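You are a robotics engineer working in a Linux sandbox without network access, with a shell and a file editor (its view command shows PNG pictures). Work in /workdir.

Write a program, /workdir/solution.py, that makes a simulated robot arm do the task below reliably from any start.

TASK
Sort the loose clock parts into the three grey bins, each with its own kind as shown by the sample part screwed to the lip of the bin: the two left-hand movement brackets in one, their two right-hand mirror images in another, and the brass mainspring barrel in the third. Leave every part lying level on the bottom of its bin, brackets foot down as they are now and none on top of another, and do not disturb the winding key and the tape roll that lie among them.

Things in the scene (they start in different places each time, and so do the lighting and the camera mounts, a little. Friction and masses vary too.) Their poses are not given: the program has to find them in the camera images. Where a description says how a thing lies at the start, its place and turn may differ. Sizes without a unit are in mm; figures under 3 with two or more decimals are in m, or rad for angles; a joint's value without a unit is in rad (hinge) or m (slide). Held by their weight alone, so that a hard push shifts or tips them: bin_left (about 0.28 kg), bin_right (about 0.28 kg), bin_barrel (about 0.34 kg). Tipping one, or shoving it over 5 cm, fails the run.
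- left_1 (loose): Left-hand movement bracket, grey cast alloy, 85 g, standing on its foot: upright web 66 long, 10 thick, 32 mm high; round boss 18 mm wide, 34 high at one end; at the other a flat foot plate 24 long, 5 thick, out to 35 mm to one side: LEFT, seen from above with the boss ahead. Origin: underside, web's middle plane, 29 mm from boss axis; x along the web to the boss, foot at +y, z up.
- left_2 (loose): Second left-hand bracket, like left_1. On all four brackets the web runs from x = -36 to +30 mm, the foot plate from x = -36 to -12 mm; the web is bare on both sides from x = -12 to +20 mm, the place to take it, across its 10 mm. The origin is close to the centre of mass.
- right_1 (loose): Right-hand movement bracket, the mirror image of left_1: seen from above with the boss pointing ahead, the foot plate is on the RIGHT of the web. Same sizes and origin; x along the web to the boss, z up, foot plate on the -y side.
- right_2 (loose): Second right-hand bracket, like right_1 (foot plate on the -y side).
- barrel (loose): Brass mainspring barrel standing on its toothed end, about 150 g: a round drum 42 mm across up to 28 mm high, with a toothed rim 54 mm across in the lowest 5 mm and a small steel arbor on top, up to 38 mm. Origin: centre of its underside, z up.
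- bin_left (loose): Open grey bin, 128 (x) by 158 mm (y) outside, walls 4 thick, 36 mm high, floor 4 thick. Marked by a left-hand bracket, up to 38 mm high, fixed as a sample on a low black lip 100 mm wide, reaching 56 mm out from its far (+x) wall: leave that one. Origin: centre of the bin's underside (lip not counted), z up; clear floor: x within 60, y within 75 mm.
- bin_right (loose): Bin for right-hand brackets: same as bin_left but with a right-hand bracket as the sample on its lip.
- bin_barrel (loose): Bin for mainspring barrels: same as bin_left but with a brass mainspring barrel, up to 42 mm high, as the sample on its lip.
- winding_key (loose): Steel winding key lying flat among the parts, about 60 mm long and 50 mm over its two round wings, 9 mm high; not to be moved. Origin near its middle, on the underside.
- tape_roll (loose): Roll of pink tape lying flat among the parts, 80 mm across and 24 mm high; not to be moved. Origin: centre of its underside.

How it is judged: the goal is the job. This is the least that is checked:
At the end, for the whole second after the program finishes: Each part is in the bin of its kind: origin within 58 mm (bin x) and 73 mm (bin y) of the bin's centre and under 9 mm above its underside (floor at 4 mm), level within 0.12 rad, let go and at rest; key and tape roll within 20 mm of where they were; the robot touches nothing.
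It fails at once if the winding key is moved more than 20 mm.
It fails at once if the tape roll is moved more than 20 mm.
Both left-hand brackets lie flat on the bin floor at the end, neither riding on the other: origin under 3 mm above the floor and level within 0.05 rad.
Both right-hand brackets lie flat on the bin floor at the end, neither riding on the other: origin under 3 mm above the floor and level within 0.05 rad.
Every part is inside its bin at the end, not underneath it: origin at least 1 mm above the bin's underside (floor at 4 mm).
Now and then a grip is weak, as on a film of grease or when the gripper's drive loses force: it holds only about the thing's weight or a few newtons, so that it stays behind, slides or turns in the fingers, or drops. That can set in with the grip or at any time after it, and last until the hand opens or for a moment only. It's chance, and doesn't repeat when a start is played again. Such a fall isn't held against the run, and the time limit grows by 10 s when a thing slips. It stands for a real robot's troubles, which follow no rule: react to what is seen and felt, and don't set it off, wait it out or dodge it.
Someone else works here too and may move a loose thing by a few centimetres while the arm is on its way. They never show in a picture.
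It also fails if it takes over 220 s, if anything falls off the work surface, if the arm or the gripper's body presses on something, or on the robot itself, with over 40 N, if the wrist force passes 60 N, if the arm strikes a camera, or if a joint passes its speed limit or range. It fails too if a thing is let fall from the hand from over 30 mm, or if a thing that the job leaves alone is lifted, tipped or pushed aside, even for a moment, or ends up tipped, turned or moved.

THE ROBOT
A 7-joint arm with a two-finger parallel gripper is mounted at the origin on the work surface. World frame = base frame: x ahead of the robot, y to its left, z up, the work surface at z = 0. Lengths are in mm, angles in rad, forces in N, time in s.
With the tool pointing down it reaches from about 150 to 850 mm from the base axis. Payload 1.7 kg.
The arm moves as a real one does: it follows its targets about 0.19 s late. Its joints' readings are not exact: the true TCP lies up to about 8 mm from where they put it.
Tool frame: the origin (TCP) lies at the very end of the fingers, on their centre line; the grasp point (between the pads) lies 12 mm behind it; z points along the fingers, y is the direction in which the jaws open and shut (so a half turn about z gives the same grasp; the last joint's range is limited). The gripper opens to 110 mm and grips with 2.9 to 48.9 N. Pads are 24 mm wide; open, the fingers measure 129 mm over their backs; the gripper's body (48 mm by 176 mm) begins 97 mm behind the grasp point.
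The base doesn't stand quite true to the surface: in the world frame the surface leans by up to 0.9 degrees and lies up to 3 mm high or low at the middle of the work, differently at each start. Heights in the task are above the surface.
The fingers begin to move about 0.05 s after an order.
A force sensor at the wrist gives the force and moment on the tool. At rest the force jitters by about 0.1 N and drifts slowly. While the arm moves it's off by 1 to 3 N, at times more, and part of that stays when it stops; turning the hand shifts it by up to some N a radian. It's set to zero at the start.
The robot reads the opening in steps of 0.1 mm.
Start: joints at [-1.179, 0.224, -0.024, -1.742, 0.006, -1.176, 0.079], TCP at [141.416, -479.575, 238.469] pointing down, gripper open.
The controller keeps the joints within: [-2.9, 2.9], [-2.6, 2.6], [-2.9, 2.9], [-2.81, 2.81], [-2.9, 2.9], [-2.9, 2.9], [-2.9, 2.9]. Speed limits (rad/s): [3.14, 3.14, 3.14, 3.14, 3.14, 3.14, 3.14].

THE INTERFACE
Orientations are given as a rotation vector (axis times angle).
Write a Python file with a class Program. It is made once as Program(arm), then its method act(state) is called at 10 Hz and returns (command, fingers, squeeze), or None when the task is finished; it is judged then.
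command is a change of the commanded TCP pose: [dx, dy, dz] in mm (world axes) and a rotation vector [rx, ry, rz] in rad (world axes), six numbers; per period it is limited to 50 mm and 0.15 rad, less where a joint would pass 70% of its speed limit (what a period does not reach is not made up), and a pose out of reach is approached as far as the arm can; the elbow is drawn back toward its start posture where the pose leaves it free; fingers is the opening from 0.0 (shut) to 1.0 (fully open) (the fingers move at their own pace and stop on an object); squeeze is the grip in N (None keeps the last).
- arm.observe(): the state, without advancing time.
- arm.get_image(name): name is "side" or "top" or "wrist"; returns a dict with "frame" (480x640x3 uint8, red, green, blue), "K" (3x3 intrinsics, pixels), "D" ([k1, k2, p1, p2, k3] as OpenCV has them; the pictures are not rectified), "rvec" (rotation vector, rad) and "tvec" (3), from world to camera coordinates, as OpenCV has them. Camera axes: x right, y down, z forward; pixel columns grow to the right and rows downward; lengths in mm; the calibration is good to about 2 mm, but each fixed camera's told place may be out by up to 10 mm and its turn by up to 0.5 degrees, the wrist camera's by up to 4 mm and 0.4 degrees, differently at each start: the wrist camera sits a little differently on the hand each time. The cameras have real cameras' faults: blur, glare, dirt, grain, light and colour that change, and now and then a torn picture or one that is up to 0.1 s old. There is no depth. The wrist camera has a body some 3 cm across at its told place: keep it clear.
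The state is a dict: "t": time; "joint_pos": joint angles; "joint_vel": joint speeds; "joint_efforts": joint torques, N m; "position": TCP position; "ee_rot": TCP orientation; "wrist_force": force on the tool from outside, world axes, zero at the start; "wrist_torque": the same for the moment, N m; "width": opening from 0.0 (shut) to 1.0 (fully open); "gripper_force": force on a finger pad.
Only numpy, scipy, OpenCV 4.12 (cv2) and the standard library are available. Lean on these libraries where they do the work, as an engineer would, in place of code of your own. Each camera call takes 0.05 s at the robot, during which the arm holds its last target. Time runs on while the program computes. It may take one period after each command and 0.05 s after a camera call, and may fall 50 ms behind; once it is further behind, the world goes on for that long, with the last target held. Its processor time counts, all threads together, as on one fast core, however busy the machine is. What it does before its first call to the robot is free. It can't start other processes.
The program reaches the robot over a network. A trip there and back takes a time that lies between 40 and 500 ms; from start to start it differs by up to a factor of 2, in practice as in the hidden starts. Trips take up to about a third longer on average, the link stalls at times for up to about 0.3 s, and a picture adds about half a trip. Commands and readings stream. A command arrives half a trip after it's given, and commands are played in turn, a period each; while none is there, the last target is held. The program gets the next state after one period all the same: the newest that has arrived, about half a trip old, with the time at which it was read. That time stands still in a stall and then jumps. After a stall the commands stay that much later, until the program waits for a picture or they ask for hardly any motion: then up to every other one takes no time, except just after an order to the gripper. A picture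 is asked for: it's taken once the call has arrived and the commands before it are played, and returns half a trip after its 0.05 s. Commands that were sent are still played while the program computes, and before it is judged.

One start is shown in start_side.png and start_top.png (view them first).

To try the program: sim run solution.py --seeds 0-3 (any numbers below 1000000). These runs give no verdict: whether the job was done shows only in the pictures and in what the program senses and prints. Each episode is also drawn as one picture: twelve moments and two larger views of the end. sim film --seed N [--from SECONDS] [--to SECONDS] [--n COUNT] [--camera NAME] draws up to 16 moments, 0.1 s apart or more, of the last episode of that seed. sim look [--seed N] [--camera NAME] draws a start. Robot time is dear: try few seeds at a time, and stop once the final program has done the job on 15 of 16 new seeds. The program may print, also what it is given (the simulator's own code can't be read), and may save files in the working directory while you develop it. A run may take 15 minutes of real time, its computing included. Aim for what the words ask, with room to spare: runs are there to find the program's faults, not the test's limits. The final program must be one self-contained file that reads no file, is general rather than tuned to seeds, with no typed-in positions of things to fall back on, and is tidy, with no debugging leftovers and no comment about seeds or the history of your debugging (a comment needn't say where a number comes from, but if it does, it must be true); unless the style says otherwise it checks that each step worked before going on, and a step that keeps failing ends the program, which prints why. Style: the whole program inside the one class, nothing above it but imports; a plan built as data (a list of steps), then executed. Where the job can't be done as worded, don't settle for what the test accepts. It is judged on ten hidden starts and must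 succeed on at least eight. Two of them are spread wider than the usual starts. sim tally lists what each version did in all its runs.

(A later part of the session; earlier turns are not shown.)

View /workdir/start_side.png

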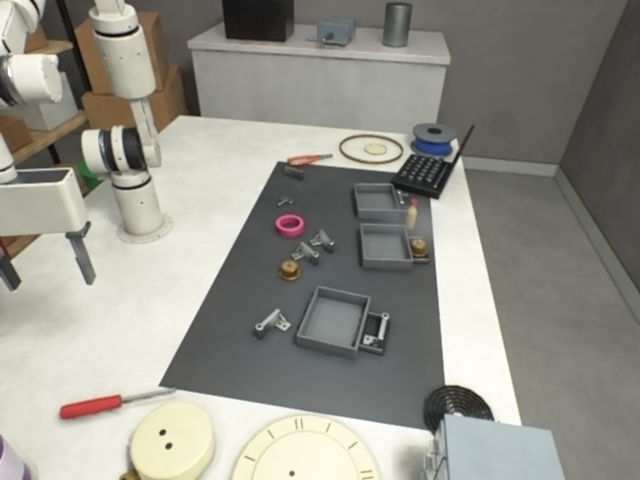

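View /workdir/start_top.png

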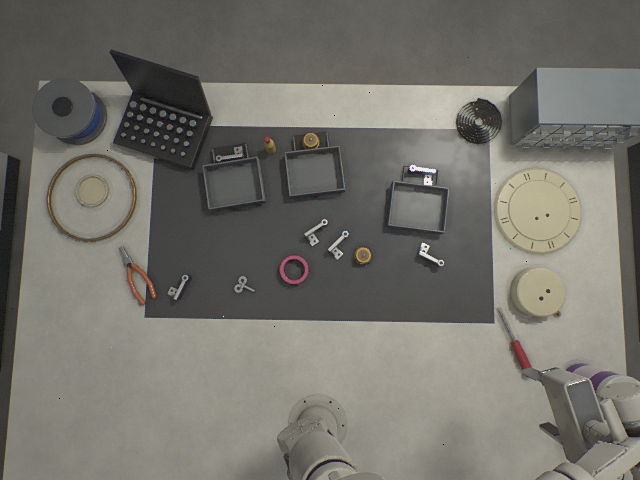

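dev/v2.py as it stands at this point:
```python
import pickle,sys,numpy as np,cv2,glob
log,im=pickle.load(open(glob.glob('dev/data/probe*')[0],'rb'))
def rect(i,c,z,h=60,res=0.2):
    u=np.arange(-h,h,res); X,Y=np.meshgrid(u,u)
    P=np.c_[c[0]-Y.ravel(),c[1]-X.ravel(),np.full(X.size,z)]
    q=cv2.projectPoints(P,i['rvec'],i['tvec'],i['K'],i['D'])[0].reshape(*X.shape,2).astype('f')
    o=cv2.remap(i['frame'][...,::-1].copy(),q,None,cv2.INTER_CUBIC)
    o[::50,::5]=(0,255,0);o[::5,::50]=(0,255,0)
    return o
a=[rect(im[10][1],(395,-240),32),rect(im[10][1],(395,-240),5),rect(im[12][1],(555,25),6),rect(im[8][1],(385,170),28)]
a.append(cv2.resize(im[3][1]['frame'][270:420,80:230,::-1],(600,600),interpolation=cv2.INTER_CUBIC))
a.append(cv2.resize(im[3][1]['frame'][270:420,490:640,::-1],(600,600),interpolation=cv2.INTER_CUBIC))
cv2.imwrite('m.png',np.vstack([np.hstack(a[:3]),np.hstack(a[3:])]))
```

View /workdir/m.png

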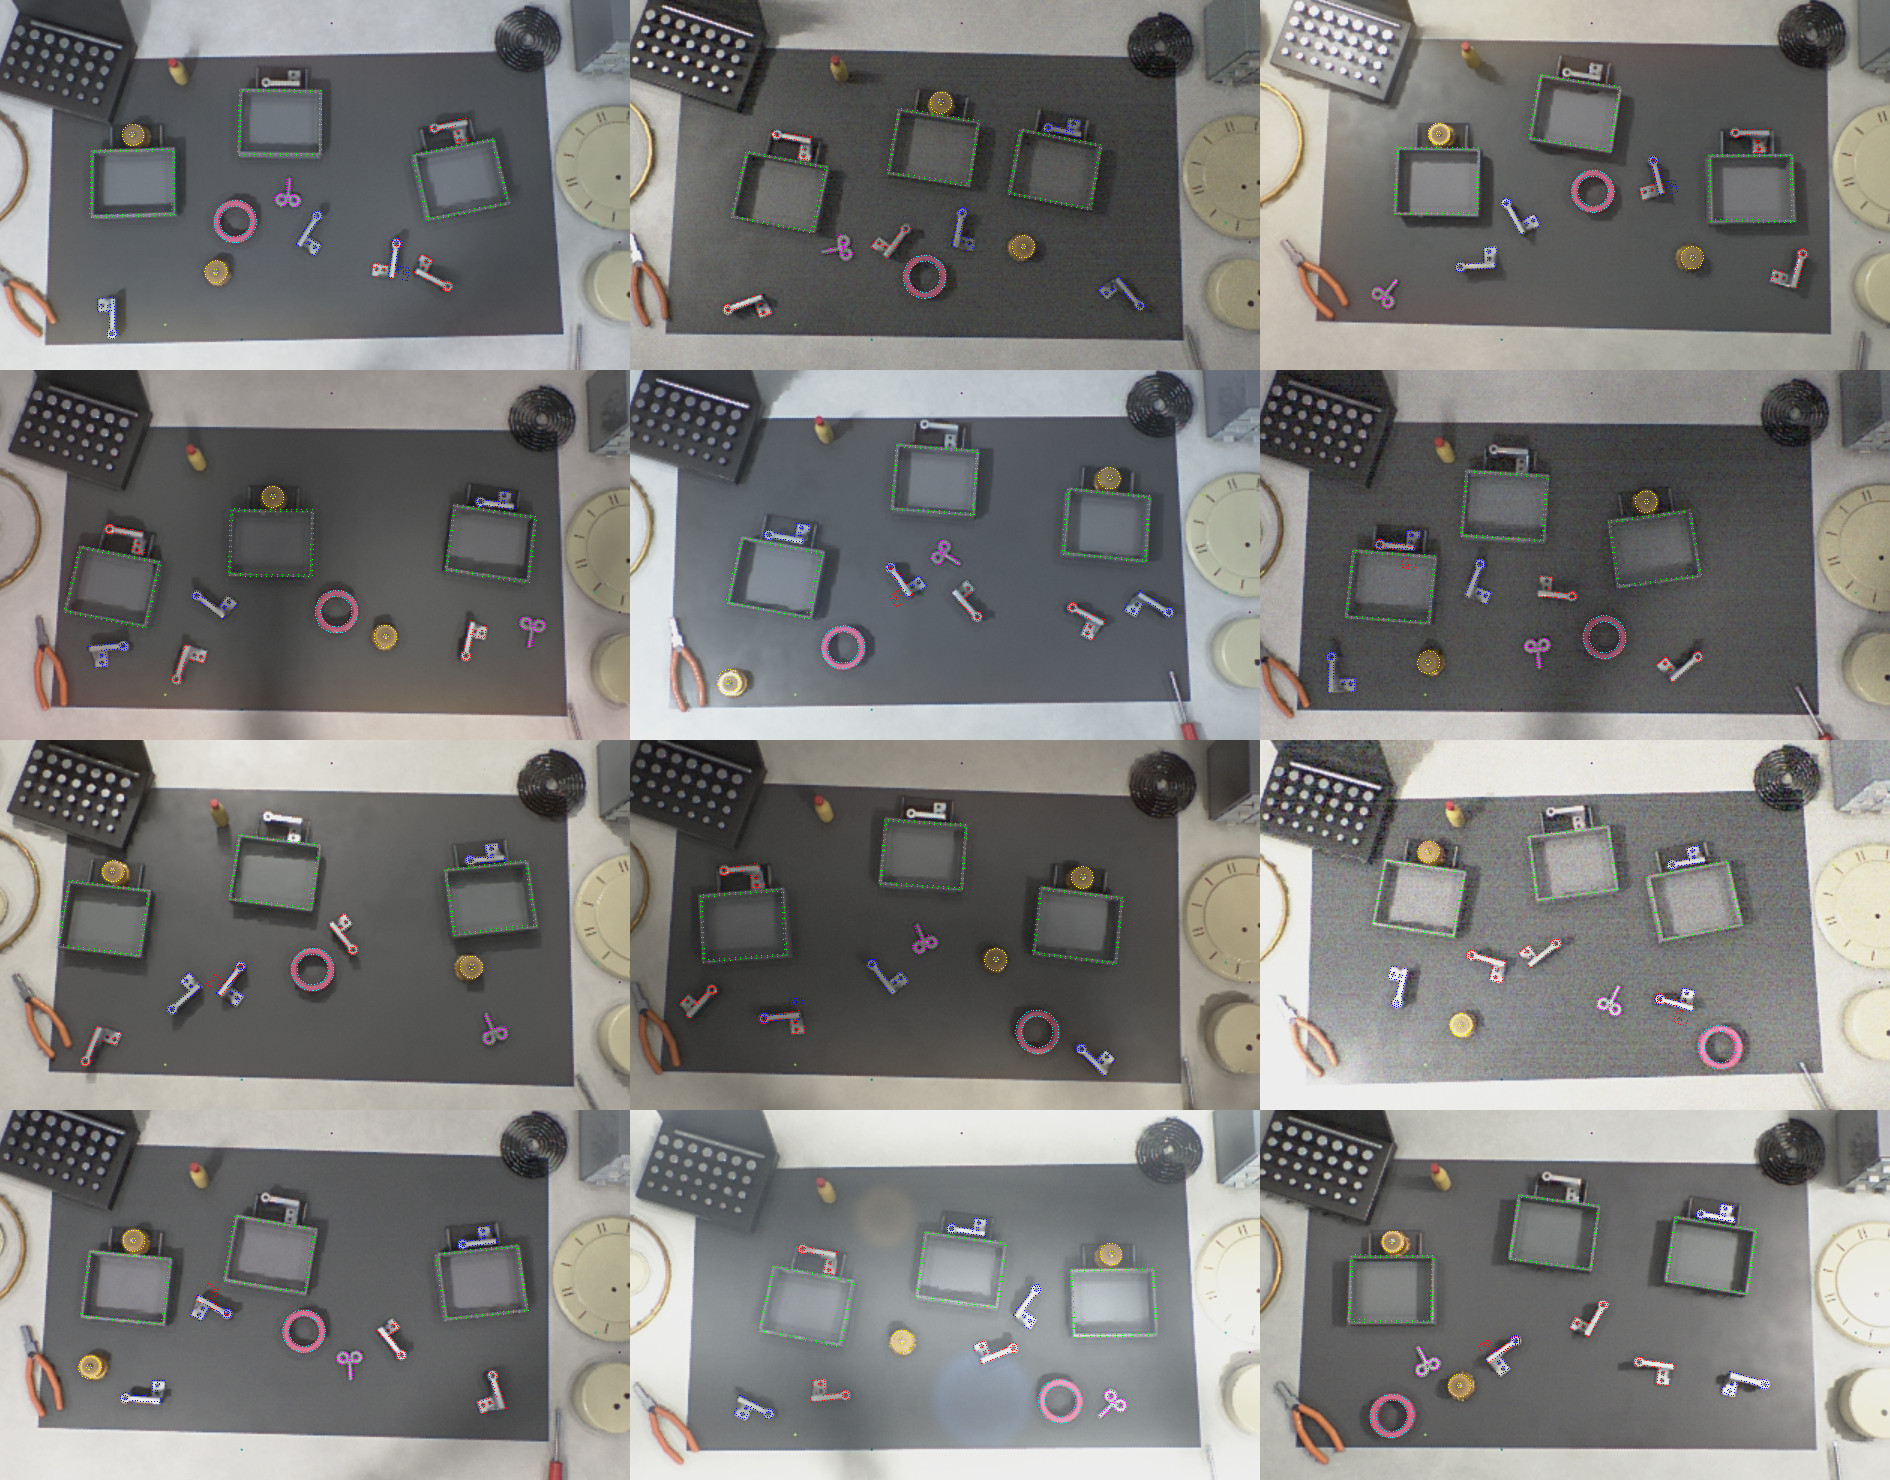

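```bash
cd /workdir; cat > solution.py <<'E'
import itertools

import cv2
import numpy as np
from scipy.ndimage import map_coordinates
from scipy.optimize import least_squares
from scipy.spatial import cKDTree
from scipy.spatial.transform import Rotation


class Program:
    """Sorts the clock parts into the bins marked with their kind.

    The top camera finds everything roughly and reads the samples; the wrist camera measures each
    part and bin just before it is used. Things are found by matching their edges. A pose is
    (x, y, z, yaw), in mm and rad. Steps are generators that yield one arm command per period.
    """

    class Setback(Exception):
        """A step did not achieve what it was for."""

    COUNTS = {"left": 2, "right": 2, "barrel": 1}
    GRIP_WIDTH = {"left": 10.0, "right": 10.0, "barrel": 42.0}
    GRIP_HEIGHT = {"left": 9.0, "right": 9.0, "barrel": 11.0}   # fingertips above the underside
    WORK_CENTRE, WORK_HALF = (480.0, 0.0, 0.0), (330.0, 500.0)  # what the top camera searches
    FULL_OPEN = 110.0
    FLOOR = 4.0
    HOVER, SURVEY_HEIGHT = 72.0, 210.0                          # fingertips above the surface
    FREE_SPEED, CARRY_SPEED, NEAR_SPEED = 420.0, 230.0, 90.0    # peak, mm/s
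    FIRM, GENTLE = 30.0, 7.0                                    # squeeze for carrying, setting down
    MAX_TRIES = 5

    # ------------------------------------------------------------------ plan and its execution

    def __init__(self, arm):
        self.arm = arm
        self.shapes = self.build_shapes()
        self.footprints = self.build_footprints()
        self.plan = self.build_plan()
        self.runner = None
        self.state = None
        self.target = None              # commanded x, y, z, yaw, tilt
        self.home = None
        self.opening, self.squeeze = self.FULL_OPEN, self.FIRM
        self.camera_shift = np.zeros(3)
        self.biases, self.heights = [], []
        self.bins, self.bystanders, self.loose = {}, [], []
        self.stowed = {kind: [] for kind in self.COUNTS}    # poses in the bin's frame
        self.part = None
        self.in_hand = None             # pose of the held part relative to the hand

    def build_plan(self):
        """A list of steps; each names the step to go back to when it fails."""
        plan = [{"do": self.calibrate, "retry": 0}, {"do": self.survey, "retry": 1}]
        for _ in range(sum(self.COUNTS.values())):
            first = len(plan)
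            plan += [{"do": step, "retry": first}
                     for step in (self.find, self.grasp, self.carry, self.set_down, self.confirm)]
        return plan

    def act(self, state):
        self.state = state
        if self.runner is None:
            self.target = self.measured()
            self.home = self.target.copy()
            self.runner = self.execute()
        command = next(self.runner, None)
        if command is None:
            return None
        return command, self.opening / self.FULL_OPEN, self.squeeze

    def execute(self):
        index, failures = 0, [0] * len(self.plan)
        while index < len(self.plan):
            step = self.plan[index]
            try:
                yield from step["do"]()
                index += 1
            except self.Setback as setback:
                print(f"{self.state['t']:.1f} s: {step['do'].__name__} failed: {setback}")
                index = step["retry"]
                failures[index] += 1
                yield from self.back_off()
                if failures[index] >= self.MAX_TRIES:
                    print(f"Giving up after {self.MAX_TRIES} tries: {setback}")
                    return
        print(f"{self.state['t']:.1f} s: all parts are in their bins")

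    # ------------------------------------------------------------------ steps

    def calibrate(self):
        """Corrects the wrist camera's told place by where it sees the finger pads."""
        edges = []
        for side in (-1, 1):
            y = side * self.width() / 2
            corners = [(-12, y, -26), (-12, y, 0), (12, y, 0)][::side]
            edges += [self.line(a, b, 1.5) for a, b in zip(corners, corners[1:])]
        edges = np.vstack(edges)
        hand = Rotation.from_rotvec(self.state["ee_rot"])
        edges = np.c_[hand.apply(edges[:, :3]) + self.state["position"], hand.apply(edges[:, 3:])]
        view = self.make_view(self.arm.get_image("wrist"))
        quality, shift = self.fit_edges(view, "grey", lambda v: edges + np.r_[v, 0, 0, 0],
                                        np.zeros(3), np.full(3, 30.0), (18, 8, 3))
        yield self.hold()
        if quality < 0.6 or np.linalg.norm(shift) > 9:
            raise self.Setback("the fingers are not seen where they should be")
        self.camera_shift = view["R"] @ shift

    def survey(self):
        """Finds the bins, their kinds and all loose things with the top camera."""
        yield from self.travel(self.home[:2], self.home[2], self.home[3])
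        yield from self.settle()
        shots = [self.arm.get_image("top") for _ in range(3)]
        frame = np.median([shot["frame"] for shot in shots], axis=0).astype(np.uint8)
        view = self.make_view({**shots[0], "frame": frame})
        centre = np.array(self.WORK_CENTRE)
        turns = np.arange(-np.pi, np.pi, 0.1)

        def seek(name, yaws, count):
            return self.search(view, name, centre, self.WORK_HALF, 2.0, yaws, count)

        if not self.bins:
            self.bins = self.label_bins(view, seek("bin", np.arange(-1.2, 1.2, 0.03), 3))
            self.bystanders = [self.thing(name, seek(name, yaws, 1)[0][1])
                               for name, yaws in (("tape", [0]), ("key", turns[::2]))]
        self.loose = []
        for kind, count in self.COUNTS.items():
            missing = count - len(self.stowed[kind])
            found = seek(kind, [0] if kind == "barrel" else turns, count + 3) if missing else []
            things = [self.thing(kind, pose) for score, pose in found if score > 0.5]
            self.loose += [t for t in things if self.is_loose(kind, self.expected(t))][:missing]
        yield self.hold()
        if not self.loose:
            raise self.Setback("no loose part is in sight")

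    def find(self):
        """Hovers over the next part and measures it with the wrist camera."""
        self.opening = self.FULL_OPEN
        if not self.loose:
            yield from self.survey()
        if not any(part is self.part for part in self.loose):
            self.part = min(self.loose, key=lambda part: (
                part["kind"] == "barrel", np.linalg.norm(part["pose"][:2] - self.target[:2])))
        part, height = self.part, self.HOVER
        for _ in range(5):
            pose = self.expected(part)
            grip, _ = self.choose_grip(part)
            yield from self.travel(pose[:2], pose[2] + height, grip[3])
            view = yield from self.look()
            sights = self.locate(view, part["kind"], pose, 0.75 * height + 10)
            sights = [sight for sight in sights if self.is_loose(part["kind"], sight)]
            if sights:
                self.update(part, min(sights, key=lambda s: np.linalg.norm(s[:2] - pose[:2])))
                grip, _ = self.choose_grip(part)
                if height == self.HOVER and np.linalg.norm(grip[:2] - self.target[:2]) < 25 \
                        and abs(grip[3] - self.target[3]) < 0.3:
                    return
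                height = self.HOVER
            elif height == self.HOVER:
                height = self.SURVEY_HEIGHT
            else:
                break
        self.loose = []
        raise self.Setback(f"the {part['kind']} part is not where it was last seen")

    def grasp(self):
        """Takes the part and checks the width between the fingers."""
        part = self.part
        grip, self.opening = self.choose_grip(part)
        self.squeeze = self.FIRM
        yield from self.glide([*grip[:2], part["pose"][2] + 46, grip[3]], self.NEAR_SPEED)
        yield from self.await_fingers()
        guard = self.force_guard(12)
        yield from self.glide(grip, self.NEAR_SPEED, guard)
        yield from self.settle(guard)
        self.opening = 0.0
        yield from self.await_fingers()
        self.in_hand = self.relative(self.target, part["pose"])
        if abs(self.width() - self.GRIP_WIDTH[part["kind"]]) > 2.5:
            raise self.Setback(f"the fingers shut to {self.width():.1f} mm")

    def carry(self):
        """Brings the part over its bin and measures the bin."""
        goal = self.bins[self.part["kind"]]
        pose = self.expected(goal)
        yield from self.glide([*self.target[:2], self.part["pose"][2] + self.HOVER, self.target[3]],
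                              self.NEAR_SPEED * 1.5, self.check_held)
        yield from self.glide(pose + [0, 0, self.HOVER, 0], self.CARRY_SPEED, self.check_held)
        for _ in range(3):
            view = yield from self.look(self.check_held)
            if self.measure_bin(view, goal):
                return
        raise self.Setback("the bin is not where it was last seen")

    def set_down(self):
        """Lowers the part to the floor in a gentle grip, so that it can seat itself, and lets go."""
        kind = self.part["kind"]
        floor = self.expected(self.bins[kind]) + [0, 0, self.FLOOR, 0]
        opening = self.GRIP_WIDTH[kind] + 16
        spot = self.compose(floor, self.choose_spot(kind, opening))
        yield from self.glide([*spot[:2], self.target[2], spot[3]], self.NEAR_SPEED, self.check_held)
        yield from self.glide(spot + [0, 0, 26, 0], self.NEAR_SPEED, self.check_held)
        self.squeeze = self.GENTLE
        yield from self.glide(spot + [0, 0, -1, 0], self.NEAR_SPEED / 2, self.check_held)
        yield from self.settle(self.check_held)
        self.part["pose"] = self.compose(spot, self.in_hand)
        self.in_hand, self.opening = None, opening
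        yield from self.await_fingers()

    def confirm(self):
        """Looks into the bin: all parts put there must lie level, apart and clear of the walls."""
        kind = self.part["kind"]
        goal = self.bins[kind]
        yield from self.glide([*self.target[:2], goal["pose"][2] + 50, self.target[3]], 1.5 * self.NEAR_SPEED)
        self.opening = self.FULL_OPEN
        yield from self.glide(goal["pose"] + [0, 0, self.HOVER + 10, 0], self.CARRY_SPEED)
        for _ in range(2):
            view = yield from self.look()
            self.measure_bin(view, goal)
            floor = goal["pose"] + [0, 0, self.FLOOR, 0]
            inside = [self.relative(floor, sight) for sight in self.locate(view, kind, floor, 65)]
            inside = [pose for pose in inside if self.lies_well(kind, pose, inside)]
            if len(inside) > len(self.stowed[kind]):
                self.stowed[kind] = inside
                self.loose = [part for part in self.loose if part is not self.part]
                return
        raise self.Setback(f"the {kind} part does not lie properly in its bin")

    def back_off(self):
        """Frees the hand after a setback; a part still held goes back where it was taken."""
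        if self.in_hand is not None and self.width() > 5:
            grip = self.compose(self.part["pose"], self.relative(self.in_hand, np.zeros(4)))
            if np.linalg.norm(grip[:2] - self.target[:2]) > 5:
                yield from self.travel(grip[:2], grip[2] + self.HOVER, grip[3], self.CARRY_SPEED)
            self.squeeze = self.GENTLE
            yield from self.glide(grip, self.NEAR_SPEED / 2)
            yield from self.pause(8)
            self.opening = self.width() + 14
            yield from self.await_fingers()
        self.in_hand = None
        height = max(self.target[2], self.surface(self.target) + self.HOVER)
        yield from self.glide([*self.target[:2], height, self.target[3]], self.NEAR_SPEED)

    # ------------------------------------------------------------------ what is known of the scene

    @staticmethod
    def thing(kind, pose):
        """'rough' marks a pose that comes from the top camera."""
        return {"kind": kind, "pose": pose, "rough": True}

    def expected(self, thing):
        """Where the wrist camera should find a thing."""
        pose = thing["pose"].copy()
        if thing["rough"]:
            if self.biases:
                pose[:2] += np.median(self.biases, axis=0)
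            pose[2] = self.surface(pose)
        return pose

    def update(self, thing, pose):
        if thing["rough"]:
            if np.linalg.norm(pose[:2] - self.expected(thing)[:2]) < 22:
                self.biases.append(pose[:2] - thing["pose"][:2])
            if thing["kind"] != "barrel":
                self.heights.append(pose[:3])
        thing.update(pose=pose, rough=False)

    def surface(self, place):
        """Height of the work surface as the arm reads it: a plane through the measured things."""
        if not self.heights:
            return 0.0
        points = np.array(self.heights)
        rows = np.c_[np.ones(len(points)), points[:, :2] - place[:2]]
        rows = np.vstack([rows, [0, 70, 0], [0, 0, 70]])
        return np.linalg.lstsq(rows, np.r_[points[:, 2], 0, 0], rcond=None)[0][0]

    def label_bins(self, view, found):
        """Gives each bin the kind of the sample on its lip."""
        if min(score for score, _ in found) < 0.33:
            raise self.Setback("three bins are not in sight")
        scores = []
        for _, pose in found:
            lip = self.compose(pose, np.array([92.0, 0, self.FLOOR, 0]))
            scores.append({kind: self.search(view, kind, lip, (24, 24), 2.0,
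                                             np.arange(-np.pi, np.pi, 0.1), 1)[0][0]
                           for kind in self.COUNTS})
        ranked = sorted((sum(s[kind] for s, kind in zip(scores, order)), order)
                        for order in itertools.permutations(self.COUNTS))
        if ranked[-1][0] - ranked[-2][0] < 0.12:
            raise self.Setback("the samples cannot be told apart")
        return {kind: self.thing("bin", pose) for kind, (_, pose) in zip(ranked[-1][1], found)}

    def measure_bin(self, view, goal):
        pose = self.expected(goal)
        yaws = pose[3] + np.arange(-0.45, 0.46, 0.03)
        for _, guess in self.search(view, "bin", pose, (60, 60), 2.0, yaws, 1):
            quality, fitted = self.fit_pose(view, "bin", guess)
            if quality > 0.4:
                self.update(goal, fitted)
                return True
        return False

    def is_loose(self, kind, pose):
        """False for the samples and for parts that have been put away."""
        for label, goal in self.bins.items():
            local = self.relative(self.expected(goal), pose)
            if label == kind and 66 < local[0] < 122 and abs(local[1]) < 35:
                return False
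            if label == kind and any(np.linalg.norm(local[:2] - p[:2]) < 15 for p in self.stowed[kind]):
                return False
        return True

    def lies_well(self, kind, pose, others):
        """Judges a pose given relative to the bin's floor."""
        points = self.cover(kind, pose)
        apart = all(cKDTree(self.cover(kind, other)).query(points)[0].min() > 1.5
                    for other in others if other is not pose)
        return apart and abs(pose[2]) < 5 and np.all(np.abs(points) < (61.5, 76.5))

    def obstacles(self):
        """Points covering everything on the surface except the part being handled."""
        things = [*self.bins.values(), *self.bystanders, *(p for p in self.loose if p is not self.part)]
        points = [self.cover(thing["kind"], self.expected(thing)) for thing in things]
        points += [self.cover(kind, self.compose(self.expected(self.bins[kind]), pose))
                   for kind, poses in self.stowed.items() for pose in poses]
        return cKDTree(np.vstack(points))

    def choose_grip(self, part):
        """The hand pose and opening that leave the fingers most room."""
        kind, pose = part["kind"], self.expected(part)
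        bearing = np.arctan2(pose[1], pose[0])
        if kind == "barrel":
            yaws, margins = bearing + np.arange(-1.5, 1.6, 0.25), (24, 14)
        else:
            yaws = [yaw for yaw in pose[3] + np.pi * np.arange(-3, 4) if abs(yaw - bearing) < 1.8]
            margins = (26, 18, 10)
        obstacles, options = self.obstacles(), []
        for yaw, margin in itertools.product(yaws, margins):
            grip = np.array([*pose[:2], pose[2] + self.GRIP_HEIGHT[kind], yaw])
            if kind != "barrel":
                grip[:2] = self.compose(pose, np.array([2.0, 0, 0, 0]))[:2]
            opening = self.GRIP_WIDTH[kind] + margin
            room = obstacles.query(self.placed_points(self.finger_points(opening), grip))[0].min()
            merit = min(room, 20) + min(room, margin / 2) * 3 - 2 * abs(yaw - self.target[3])
            options.append((merit, grip, opening))
        return max(options, key=lambda option: option[0])[1:]

    def choose_spot(self, kind, opening):
        """The hand pose, relative to the bin's floor, that sets the part down with room around it."""
        floor = self.expected(self.bins[kind])
        points = np.vstack([self.cover(kind, self.in_hand), self.finger_points(opening)])
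        middle = np.r_[(points.min(axis=0) + points.max(axis=0)) / 2, 0, 0]
        obstacles, options = self.obstacles(), []
        wanted = 0 if kind == "barrel" else 35
        for x, y, yaw in itertools.product(range(-30, 31, 10), range(-45, 46, 5), (0, np.pi / 2)):
            spot = self.compose(np.array([x, y, -self.in_hand[2], yaw]), -middle)
            room = obstacles.query(self.placed_points(points, self.compose(floor, spot)))[0].min()
            merit = min(room, 10) - 0.05 * (abs(x) + abs(abs(y) - wanted)) - 2 * yaw
            options.append((merit, spot))
        return max(options, key=lambda option: option[0])[1]

    # ------------------------------------------------------------------ motion

    @staticmethod
    def orientation(target):
        """Tool pointing down, turned by the yaw and tilted about the jaws' axis."""
        return Rotation.from_euler("ZYX", [target[3], target[4], np.pi])

    def measured(self):
        yaw, tilt, _ = Rotation.from_rotvec(self.state["ee_rot"]).as_euler("ZYX")
        return np.r_[self.state["position"], yaw, tilt]

    def width(self):
        return self.state["width"] * self.FULL_OPEN

    @staticmethod
    def hold():
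        return np.zeros(6)

    def pause(self, periods):
        for _ in range(periods):
            yield self.hold()

    def glide(self, goal, speed, watch=None):
        """Moves the target along a straight line, starting and stopping smoothly."""
        start, goal = self.target, np.r_[goal, 0.0][:5]
        distance, turn = np.linalg.norm((goal - start)[:3]), np.abs((goal - start)[3:]).max()
        if distance < 0.1 and turn < 0.001:
            return
        duration = max(np.pi / 2 * max(distance / speed, turn / 1.3), np.sqrt(distance / 250), 0.2)
        for phase in np.linspace(0, np.pi, int(np.ceil(10 * duration)) + 1)[1:]:
            if watch:
                watch()
            last, self.target = self.target, start + (goal - start) * (1 - np.cos(phase)) / 2
            spin = self.orientation(self.target) * self.orientation(last).inv()
            yield np.r_[(self.target - last)[:3], spin.as_rotvec()]

    def travel(self, xy, z, yaw, speed=FREE_SPEED):
        yield from self.glide([*xy, z, yaw], speed)

    def settle(self, watch=None):
        """Waits for the arm to reach its target, making up once for motion that was cut short."""
        for _ in range(2):
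            deadline = self.state["t"] + 2.5
            while self.state["t"] < deadline:
                error = self.measured() - self.target
                error[3] = self.wrap(error[3])
                if np.linalg.norm(error[:3]) < 2 and np.abs(error[3:]).max() < 0.012:
                    return
                if watch:
                    watch()
                yield self.hold()
            goal, self.target = self.target, self.target + error
            yield from self.glide(goal, self.NEAR_SPEED, watch)
        raise self.Setback("the arm does not reach its target")

    def await_fingers(self):
        """Waits until the fingers are at the ordered opening or have stopped on something."""
        start, history = self.width(), []
        deadline = self.state["t"] + 3
        while abs(self.width() - self.opening) > 1.5 and self.state["t"] < deadline:
            yield self.hold()
            history.append((self.state["t"], self.width()))
            earlier = [width for t, width in history if t < self.state["t"] - 0.08]
            if earlier and abs(earlier[-1] - self.width()) < 0.3 and abs(self.width() - start) > 2:
                return

    def force_guard(self, limit):
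        rest = np.array(self.state["wrist_force"])

        def watch():
            if np.linalg.norm(self.state["wrist_force"] - rest) > limit:
                raise self.Setback("the fingers ran into something")
        return watch

    def check_held(self):
        if self.width() < self.GRIP_WIDTH[self.part["kind"]] - 5:
            self.part["pose"] = self.compose(self.measured(), self.in_hand)
            self.part["pose"][2] = self.surface(self.part["pose"])
            self.in_hand = None
            raise self.Setback("the part slipped out of the fingers")

    # ------------------------------------------------------------------ vision

    def look(self, watch=None):
        """A wrist picture taken at rest, with the fingers masked out."""
        yield from self.settle(watch)
        view = self.make_view(self.arm.get_image("wrist"), self.camera_shift)
        yield self.hold()
        hand = Rotation.from_rotvec(self.state["ee_rot"])
        for side in (-1, 1):
            across = side * (self.width() / 2 + np.array([-1.5, 14]))
            corners = hand.apply(list(itertools.product((-14, 14), across, (-100, 1))))
            outline = cv2.convexHull(self.project(view, corners + self.state["position"]).astype(np.int32))
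            cv2.fillConvexPoly(view["clear"], outline, 0)
        return view

    @staticmethod
    def make_view(shot, shift=0.0):
        K = np.array(shot["K"], float)
        R = Rotation.from_rotvec(np.ravel(shot["rvec"])).as_matrix()
        rgb = cv2.undistort(shot["frame"], K, np.array(shot["D"], float)).astype(np.float32)
        r, g, b = cv2.split(cv2.GaussianBlur(rgb, (0, 0), 0.7))
        clear = np.zeros(r.shape, np.uint8)
        clear[5:-5, 5:-5] = 1
        return {"P": K @ np.c_[R, np.ravel(shot["tvec"]) + shift], "R": R, "clear": clear,
                "grey": (r + g + b) / 3, "brass": (r + g) / 2 - b, "pink": r - g}

    @staticmethod
    def project(view, points):
        image = points @ view["P"][:, :3].T + view["P"][:, 3]
        return image[:, :2] / image[:, 2:]

    @staticmethod
    def channel(name):
        return {"barrel": "brass", "tape": "pink"}.get(name, "grey")

    def locate(self, view, kind, near, radius):
        """Poses of all parts of a kind that are clearly seen around a place."""
        yaws = [0] if kind == "barrel" else np.arange(-np.pi, np.pi, 0.07)
        sights = []
        for score, guess in self.search(view, kind, near, (radius, radius), 1.5, yaws, 3):
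            if score > 0.3:
                quality, pose = self.fit_pose(view, kind, guess)
                if quality > (0.45 if kind == "barrel" else 0.68):
                    sights.append(pose)
        return sights

    def search(self, view, name, centre, half, cell, yaws, count):
        """The best (score, pose) of a shape in a window; the score is the agreement of edge directions."""
        edges = self.shapes[name]
        reach = int(np.hypot(edges[:, 0], edges[:, 1]).max() / cell) + 2
        nx, ny = (int(h / cell) for h in half)
        corner = centre[:2] - cell * np.array([nx + reach, ny + reach])
        size = (2 * (nx + reach) + 1, 2 * (ny + reach) + 1)
        pixels = np.linalg.norm(np.diff(self.project(view, centre[:3] + [[0, 0, 0], [cell, 0, 0]]), axis=0))
        image = cv2.GaussianBlur(view[self.channel(name)], (0, 0), max(0.3, 0.5 * pixels))
        angles = np.arange(24) * np.pi / 12
        fields = {}
        for z in np.unique(edges[:, 2]):
            plane = view["P"] @ [[cell, 0, corner[0]], [0, cell, corner[1]], [0, 0, centre[2] + z], [0, 0, 1]]
            flat, clear = (cv2.warpPerspective(layer, plane, size, flags=cv2.INTER_LINEAR | cv2.WARP_INVERSE_MAP)
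                           for layer in (image, view["clear"]))
            gx, gy = cv2.Sobel(flat, -1, 1, 0, scale=1 / 8), cv2.Sobel(flat, -1, 0, 1, scale=1 / 8)
            steep = np.hypot(gx, gy)
            gain = 100 * cv2.erode(clear, None) / np.hypot(steep, max(1.5, 3 * np.median(steep)))
            fields[z] = [cv2.addWeighted(gy * gain, np.cos(a), gx * gain, -np.sin(a), 0, dtype=cv2.CV_16S)
                         for a in angles]
        best = np.full((2 * ny + 1, 2 * nx + 1), -30000, np.int16)
        best_yaw = np.zeros(best.shape, np.float32)
        for yaw in yaws:
            turned = self.placed_edges(edges, (0, 0, 0, yaw))
            cells = np.round(turned[:, :2] / cell).astype(int) + reach
            headings = np.round(np.arctan2(turned[:, 4], turned[:, 3]) / angles[1]).astype(int) % len(angles)
            total = np.zeros_like(best)
            for z, (col, row), heading in zip(edges[:, 2], cells.tolist(), headings):
                total += fields[z][heading][row:row + 2 * ny + 1, col:col + 2 * nx + 1]
            best_yaw[total > best] = yaw
            np.maximum(best, total, out=best)
        found = []
        for _ in range(count):
            _, score, _, (col, row) = cv2.minMaxLoc(best)
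            pose = [centre[0] + (col - nx) * cell, centre[1] + (row - ny) * cell, centre[2], best_yaw[row, col]]
            found.append((score / 100 / len(edges), np.array(pose)))
            cv2.circle(best, (col, row), int(0.6 * reach), -30000, -1)
        return found

    def fit_pose(self, view, name, guess):
        slack = np.array([30, 30, 0.3, 0.01] if name == "barrel" else [30, 30, 20, 1])
        return self.fit_edges(view, self.channel(name),
                              lambda pose: self.placed_edges(self.shapes[name], pose), guess, slack)

    def fit_edges(self, view, channel, model, start, slack, reaches=(8, 4, 2.5)):
        """Fits model(values) to the picture's edges; returns the share that agrees, and the values."""
        values = np.array(start, float)
        for reach in reaches:
            edges = model(values)
            pixel = self.project(view, edges[:, :3])
            along = self.project(view, edges[:, :3] + edges[:, 3:]) - pixel
            along /= np.linalg.norm(along, axis=1, keepdims=True)
            normal = along[:, ::-1] * [1, -1]
            seen = map_coordinates(view["clear"], pixel.T[::-1], order=0) > 0
            steps = np.arange(-reach - 1, reach + 1.01, 0.25)
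            probes = pixel[:, None] + steps[:, None] * normal[:, None]
            profile = np.mean([map_coordinates(view[channel], (probes + k * along[:, None]).T[::-1],
                                               order=1, mode="nearest").T for k in (-1.5, 0, 1.5)], axis=0)
            rise, offsets = profile[:, 8:] - profile[:, :-8], steps[4:-4]
            peak = np.argmax(rise * (1 - 0.4 * (offsets / reach) ** 2), axis=1)
            use = seen & (rise[np.arange(len(peak)), peak] > 4)
            if use.sum() < 12:
                return 0.0, values
            found = (pixel + offsets[peak, None] * normal)[use]

            def misfit(trial):
                error = np.sum((self.project(view, model(trial)[use, :3]) - found) * normal[use], axis=1)
                return np.r_[error, (trial - start) / slack]

            solved = least_squares(misfit, values - start, loss="cauchy", f_scale=reach / 4, max_nfev=12) \
                if False else least_squares(misfit, values, loss="cauchy", f_scale=reach / 4, x_scale="jac", max_nfev=15)
            values = solved.x
        agree = np.sum(np.abs(solved.fun[:len(found)]) < 1.3)
        return agree / max(seen.sum(), 0.6 * len(seen)), values

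    # ------------------------------------------------------------------ geometry

    @staticmethod
    def wrap(angle):
        return (angle + np.pi) % (2 * np.pi) - np.pi

    @staticmethod
    def placed_points(points, pose):
        c, s = np.cos(pose[3]), np.sin(pose[3])
        return points @ [[c, s], [-s, c]] + pose[:2]

    @staticmethod
    def placed_edges(edges, pose):
        c, s = np.cos(pose[3]), np.sin(pose[3])
        turn = np.array([[c, s, 0], [-s, c, 0], [0, 0, 1]])
        return np.c_[edges[:, :3] @ turn + pose[:3], edges[:, 3:] @ turn]

    def compose(self, frame, pose):
        """A pose given in a frame, in that frame's parent."""
        return np.r_[self.placed_points(pose[:2], frame), frame[2:4] + pose[2:4]]

    def relative(self, frame, pose):
        """A pose as seen from a frame."""
        offset = pose[:4] - frame[:4]
        return np.r_[self.placed_points(offset[:2], (0, 0, 0, -frame[3])), offset[2], self.wrap(offset[3])]

    def cover(self, kind, pose):
        return self.placed_points(self.footprints[kind], pose)

    def finger_points(self, opening):
        finger = self.patch(-12, 12, opening / 2, opening / 2 + 10)
        return np.vstack([finger, finger * [1, -1]])

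    @staticmethod
    def patch(x0, x1, y0, y1):
        axes = [np.linspace(a, b, int((b - a) / 3) + 2) for a, b in ((x0, x1), (y0, y1))]
        return np.array(list(itertools.product(*axes)))

    def disc(self, radius):
        points = self.patch(-radius, radius, -radius, radius)
        return points[np.linalg.norm(points, axis=1) < radius + 1]

    def build_footprints(self):
        left = np.vstack([self.patch(-36, 30, -5, 5), self.patch(-36, -12, 5, 35), self.disc(9) + [29, 0]])
        walls = self.patch(-64, 64, -79, 79)
        walls = np.vstack([walls[np.any(np.abs(walls) > (60, 75), axis=1)], self.patch(64, 120, -50, 50)])
        return {"left": left, "right": left * [1, -1], "barrel": self.disc(27), "tape": self.disc(40),
                "key": np.vstack([self.patch(-30, -5, -25, 25), self.patch(-5, 32, -5, 5)]), "bin": walls}

    @staticmethod
    def line(a, b, step=2.5):
        """Edge points (position, direction) from a to b; the brighter side is on the left."""
        a, b = np.array(a, float), np.array(b, float)
        length = np.linalg.norm(b - a)
        count = max(2, round(length / step))
        points = a + np.outer((np.arange(count) + 0.5) / count, b - a)
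        return np.c_[points, np.tile((b - a) / length, (count, 1))]

    def path(self, z, corners, step=2.5):
        return np.vstack([self.line((*a, z), (*b, z), step) for a, b in zip(corners, corners[1:])])

    @staticmethod
    def ring(centre, radius, bright=True, span=np.pi):
        """Edge points of a level circle that is brighter or darker inside than outside."""
        count = max(8, round(span * radius))
        angle = span * ((2 * np.arange(count) + 1) / count - 1)
        c, s, zero = np.cos(angle), np.sin(angle), np.zeros(count)
        return np.c_[centre + radius * np.c_[c, s, zero], np.c_[-s, c, zero] * (1 if bright else -1)]

    def build_shapes(self):
        """The edges of each thing's upward faces."""
        path, ring = self.path, self.ring
        left = np.vstack([
            path(32, [(-36, 5), (-36, -5), (20, -5)]), path(32, [(20, 5), (-12, 5)]),
            ring((29, 0, 34), 8.8, span=2.4), ring((29, 0, 34), 4.6, False),
            path(5, [(-12, 7), (-12, 35), (-36, 35), (-36, 24)]),
            ring((-21, 13.5, 5), 3.5, False), ring((-21, 27.5, 5), 3.5, False)])
        key = np.vstack([*(ring((-17, y, 6), r, r > 6) for y in (-12.5, 12.5) for r in (12, 5)),
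                         path(6, [(-6, -3.5), (26, -3.5), (26, 3.5), (-6, 3.5)])])
        square = np.array([(-1, -1), (1, -1), (1, 1), (-1, 1), (-1, -1)])
        return {"left": left, "right": left * [1, -1, 1, -1, 1, 1], "key": key,
                "barrel": np.vstack([ring((0, 0, 28), 20.8), ring((0, 0, 33), 4.5, False)]),
                "tape": np.vstack([ring((0, 0, 24), 40), ring((0, 0, 24), 29, False)]),
                "bin": np.vstack([path(36, square * (64, 79), 5), path(36, square[::-1] * (60, 75), 5)])}
E
python3 - <<'E'
s=open('/workdir/solution.py').read()
a=s.index("            solved = least_squares(misfit, values - start"); b=s.index("            values = solved.x")
s=s[:a]+'            solved = least_squares(misfit, values, loss="cauchy", f_scale=reach / 4, x_scale="jac", max_nfev=15)\n'+s[b:]
open('/workdir/solution.py','w').write(s)
E
cat > dev/t2.py <<'E'
import pickle,sys,numpy as np,cv2,glob,time
sys.path.insert(0,'.'); from solution import Program
cv2.setNumThreads(1)
np.set_printoptions(precision=2,suppress=True,linewidth=160)
log,im=pickle.load(open(glob.glob('dev/data/probe*')[0],'rb'))
class A:
    def get_image(s,n): return im[0][1] if n=='top' else im[s.k][1]
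a=A(); p=Program(a); a.k=3; p.state=im[3][2]; p.target=p.measured(); p.home=p.target.copy()
fe=p.fit_edges
def f(*x,**k):
    r=fe(*x,**k); print('    fit',round(r[0],2),r[1]); return r
p.fit_edges=f
list(p.calibrate()); print(p.camera_shift)
t=time.process_time(); list(p.survey()); print(time.process_time()-t); print(p.bins,p.loose,p.bystanders,sep='\n')
for k in range(4,len(im)):
    a.k=k; p.state=im[k][2]; p.target=p.measured()
    g=p.look()
    try:
        while 1: next(g)
    except StopIteration as e: v=e.value
    for th in p.loose+list(p.bins.values()):
        q=p.project(v,th['pose'][None,:3])[0]
        if 20<q[0]<620 and 20<q[1]<460:
            t=time.process_time(); print(k,p.target,th['kind'])
            print('  ',p.measure_bin(v,dict(th)) if th['kind']=='bin' else p.locate(v,th['kind'],th['pose'],64),round(time.process_time()-t,2))
E
python3 dev/t2.py
```

```text
    fit 0.97 [2.66 2.92 1.81]
[-3.37  2.42 -1.26]
1.8141361829999998
{'barrel': {'kind': 'bin', 'pose': array([574., 332.,   0.,   0.]), 'rough': True}, 'right': {'kind': 'bin', 'pose': array([684.  ,  52.  ,   0.  ,  -0.03]), 'rough': True}, 'left': {'kind': 'bin', 'pose': array([ 568.  , -286.  ,    0.  ,    0.18]), 'rough': True}}
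[{'kind': 'left', 'pose': array([ 382.  , -226.  ,    0.  ,   -2.04]), 'rough': True}, {'kind': 'left', 'pose': array([ 420.  , -156.  ,    0.  ,   -0.14]), 'rough': True}, {'kind': 'right', 'pose': array([324.  , 368.  ,   0.  ,  -3.14]), 'rough': True}, {'kind': 'right', 'pose': array([482.  ,   2.  ,   0.  ,  -0.64]), 'rough': True}, {'kind': 'barrel', 'pose': array([404., 176.,   0.,   0.]), 'rough': True}]
[{'kind': 'tape', 'pose': array([498., 142.,   0.,   0.]), 'rough': True}, {'kind': 'key', 'pose': array([556.  ,  38.  ,   0.  ,  -0.14]), 'rough': True}]
4 [ 400.07 -280.36  220.25   -0.     -0.  ] left
    fit 0.94 [ 383.29 -243.78   -5.83   -2.06]
    fit 0.79 [ 423.54 -173.44   -0.63   -0.16]
    fit 0.26 [ 416.27 -202.94   -4.41    2.53]
   [array([ 383.29, -243.78,   -5.83,   -2.06]), array([ 423.54, -173.44,   -0.63,   -0.16])] 0.11
4 [ 400.07 -280.36  220.25   -0.     -0.  ] left
    fit 0.77 [ 423.59 -173.55   -0.28   -0.16]
    fit 0.26 [ 405.84 -204.72   34.2     2.77]
    fit 0.35 [ 477.93 -182.55  -29.03    2.74]
   [array([ 423.59, -173.55,   -0.28,   -0.16])] 0.12
5 [400.13  -0.31 220.22  -0.    -0.  ] left
    fit 0.71 [ 424.21 -172.76   -1.58   -0.16]
    fit 0.36 [ 386.68 -130.68  -14.55   -3.31]
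   [array([ 424.21, -172.76,   -1.58,   -0.16])] 0.1
5 [400.13  -0.31 220.22  -0.    -0.  ] right
    fit 0.76 [484.68 -15.83  -4.26  -0.58]
    fit 0.21 [426.68 -13.57   5.44  -0.29]
   [array([484.68, -15.83,  -4.26,  -0.58])] 0.09
5 [400.13  -0.31 220.22  -0.    -0.  ] barrel
    fit 0.99 [408.18 162.98  -9.43  -0.  ]
    fit 0.24 [403.97 136.56  -0.01   0.  ]
    fit 0.22 [416.53 140.97  -0.02   0.  ]
   [array([408.18, 162.98,  -9.43,  -0.  ])] 0.05
6 [400.11 279.6  220.25  -0.    -0.  ] right
    fit 1.0 [329.51 351.28  -5.61  -3.15]
    fit 0.29 [386.37 362.03   5.85  -1.33]
    fit 0.36 [273.55 333.11 -17.54   0.77]
   [array([329.51, 351.28,  -5.61,  -3.15])] 0.11
6 [400.11 279.6  220.25  -0.    -0.  ] barrel
    fit 0.99 [409.37 156.67  -8.56   0.  ]
    fit 0.42 [411.88 171.85   0.     0.  ]
    fit 0.22 [420.35 181.85  -0.01   0.  ]
   [array([409.37, 156.67,  -8.56,   0.  ])] 0.06
7 [329.91 249.5  110.16  -0.    -0.  ] right
    fit 0.77 [329.64 354.26 -12.9   -3.13]
    fit 0.23 [384.46 350.83  17.07  -1.48]
   [array([329.64, 354.26, -12.9 ,  -3.13])] 0.1
7 [329.91 249.5  110.16  -0.    -0.  ] barrel
    fit 0.96 [411.04 156.83  -7.07   0.  ]
    fit 0.16 [401.98 181.45   0.02  -0.  ]
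    fit 0.19 [415.31 182.63   0.02  -0.  ]
   [array([411.04, 156.83,  -7.07,   0.  ])] 0.06
8 [350.06  79.54 110.25  -0.    -0.  ] barrel
    fit 0.99 [410.11 160.54  -8.92  -0.  ]
   [array([410.11, 160.54,  -8.92,  -0.  ])] 0.02
9 [350.4  -80.28 110.31   0.    -0.  ] left
    fit 0.65 [ 423.33 -177.18  -12.86   -0.17]
    fit 0.12 [ 406.68 -110.53   -3.48    2.47]
    fit 0.17 [ 379.7  -148.48   -3.13   -1.79]
   [] 0.11
10 [ 330.08 -250.2   110.32    0.     -0.  ] left
    fit 0.79 [ 384.02 -244.87   -5.06   -2.05]
    fit 0.76 [ 422.95 -169.46  -15.98   -0.19]
    fit 0.27 [ 410.7  -204.47    3.84    2.61]
   [array([ 384.02, -244.87,   -5.06,   -2.05]), array([ 422.95, -169.46,  -15.98,   -0.19])] 0.08
10 [ 330.08 -250.2   110.32    0.     -0.  ] left
    fit 0.74 [ 422.97 -169.43  -16.06   -0.19]
    fit 0.31 [ 402.89 -201.62   21.38    2.66]
    fit 0.17 [ 381.82 -135.74  -13.76   -0.54]
   [array([ 422.97, -169.43,  -16.06,   -0.19])] 0.08
11 [ 500.58 -250.51  120.34   -0.     -0.  ] left
    fit 0.8 [ 380.72 -244.59   -7.6    -2.08]
    fit 0.7 [ 427.61 -175.22    5.62   -0.18]
    fit 0.2 [ 424.5  -203.54    2.28   -0.31]
   [array([ 380.72, -244.59,   -7.6 ,   -2.08]), array([ 427.61, -175.22,    5.62,   -0.18])] 0.09
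11 [ 500.58 -250.51  120.34   -0.     -0.  ] left
    fit 0.7 [ 427.8  -175.32    6.1    -0.18]
    fit 0.22 [ 430.72 -206.46   12.86   -0.31]
    fit 0.21 [ 480.76 -218.33   22.17    2.82]
   [array([ 427.8 , -175.32,    6.1 ,   -0.18])] 0.11
11 [ 500.58 -250.51  120.34   -0.     -0.  ] bin
    fit 0.76 [ 571.39 -307.84   -4.59    0.17]
   True 0.04
12 [520.12  -0.37 120.24  -0.    -0.  ] left
   [] 0.03
12 [520.12  -0.37 120.24  -0.    -0.  ] right
    fit 0.65 [485.25 -17.3   -2.8   -0.58]
    fit 0.37 [525.94 -56.17 -19.29   2.37]
    fit 0.36 [542.98  35.98 -12.98   1.54]
   [] 0.09
13 [500.08 249.65 120.25  -0.    -0.  ] barrel
    fit 0.98 [409.01 156.79  -5.24   0.  ]
    fit 0.38 [428.29 171.99  -0.04   0.  ]
   [array([409.01, 156.79,  -5.24,   0.  ])] 0.04
13 [500.08 249.65 120.25  -0.    -0.  ] bin
    fit 0.88 [583.73 312.48  -5.43   0.01]
   True 0.05
14 [400.09  -0.31 120.26  -0.    -0.  ] right
    fit 0.81 [484.42 -16.72 -10.28  -0.56]
    fit 0.25 [471.65 -46.62  -6.27   2.2 ]
    fit 0.18 [427.18 -14.02  -4.45  -0.32]
   [array([484.42, -16.72, -10.28,  -0.56])] 0.12
15 [400.08  -0.3  120.25   0.    -0.  ] right
    fit 0.79 [484.46 -16.68  -9.98  -0.56]
    fit 0.17 [452.09 -51.98  -5.74   1.48]
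    fit 0.18 [426.61 -15.42  -6.34  -0.27]
   [array([484.46, -16.68,  -9.98,  -0.56])] 0.11
16 [400.08  -0.32 120.25   0.    -0.  ] right
    fit 0.76 [484.46 -16.66  -9.81  -0.56]
    fit 0.16 [452.24 -50.68   2.52   1.48]
    fit 0.2 [426.95 -14.44  -4.24  -0.29]
   [array([484.46, -16.66,  -9.81,  -0.56])] 0.11
17 [400.05  -0.3  120.24   0.    -0.  ] right
    fit 0.76 [484.45 -16.64  -9.76  -0.56]
    fit 0.16 [452.15 -50.79   1.99   1.48]
    fit 0.19 [426.95 -14.66  -3.34  -0.28]
   [array([484.45, -16.64,  -9.76,  -0.56])] 0.11
18 [400.04  -0.33 120.23   0.    -0.  ] right
    fit 0.79 [484.41 -16.73 -10.54  -0.56]
    fit 0.17 [427.16 -13.71  -5.08  -0.33]
    fit 0.17 [452.16 -51.6   -2.95   1.49]
   [array([484.41, -16.73, -10.54,  -0.56])] 0.12
19 [400.04  -0.33 120.24   1.5   -0.  ] right
    fit 0.88 [487.35 -20.12  -9.07  -0.58]
    fit 0.28 [441.94 -32.71  -7.15   2.57]
    fit 0.24 [435.8    3.26   3.72   1.15]
   [array([487.35, -20.12,  -9.07,  -0.58])] 0.12
20 [400.1   -0.32 120.26  -0.    -0.  ] right
    fit 0.8 [484.48 -16.8  -10.09  -0.56]
    fit 0.2 [427.02 -14.59  -2.95  -0.29]
    fit 0.2 [453.02  24.53  41.96   1.  ]
   [array([484.48, -16.8 , -10.09,  -0.56])] 0.12
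21 [399.85  -0.3  120.26  -1.5   -0.  ] right
    fit 0.7 [486.84 -15.65  -3.45  -0.58]
    fit 0.49 [543.15 -19.5  -16.68  -2.77]
    fit 0.32 [496.95   8.93  19.91  -0.44]
   [array([486.84, -15.65,  -3.45,  -0.58])] 0.08
```

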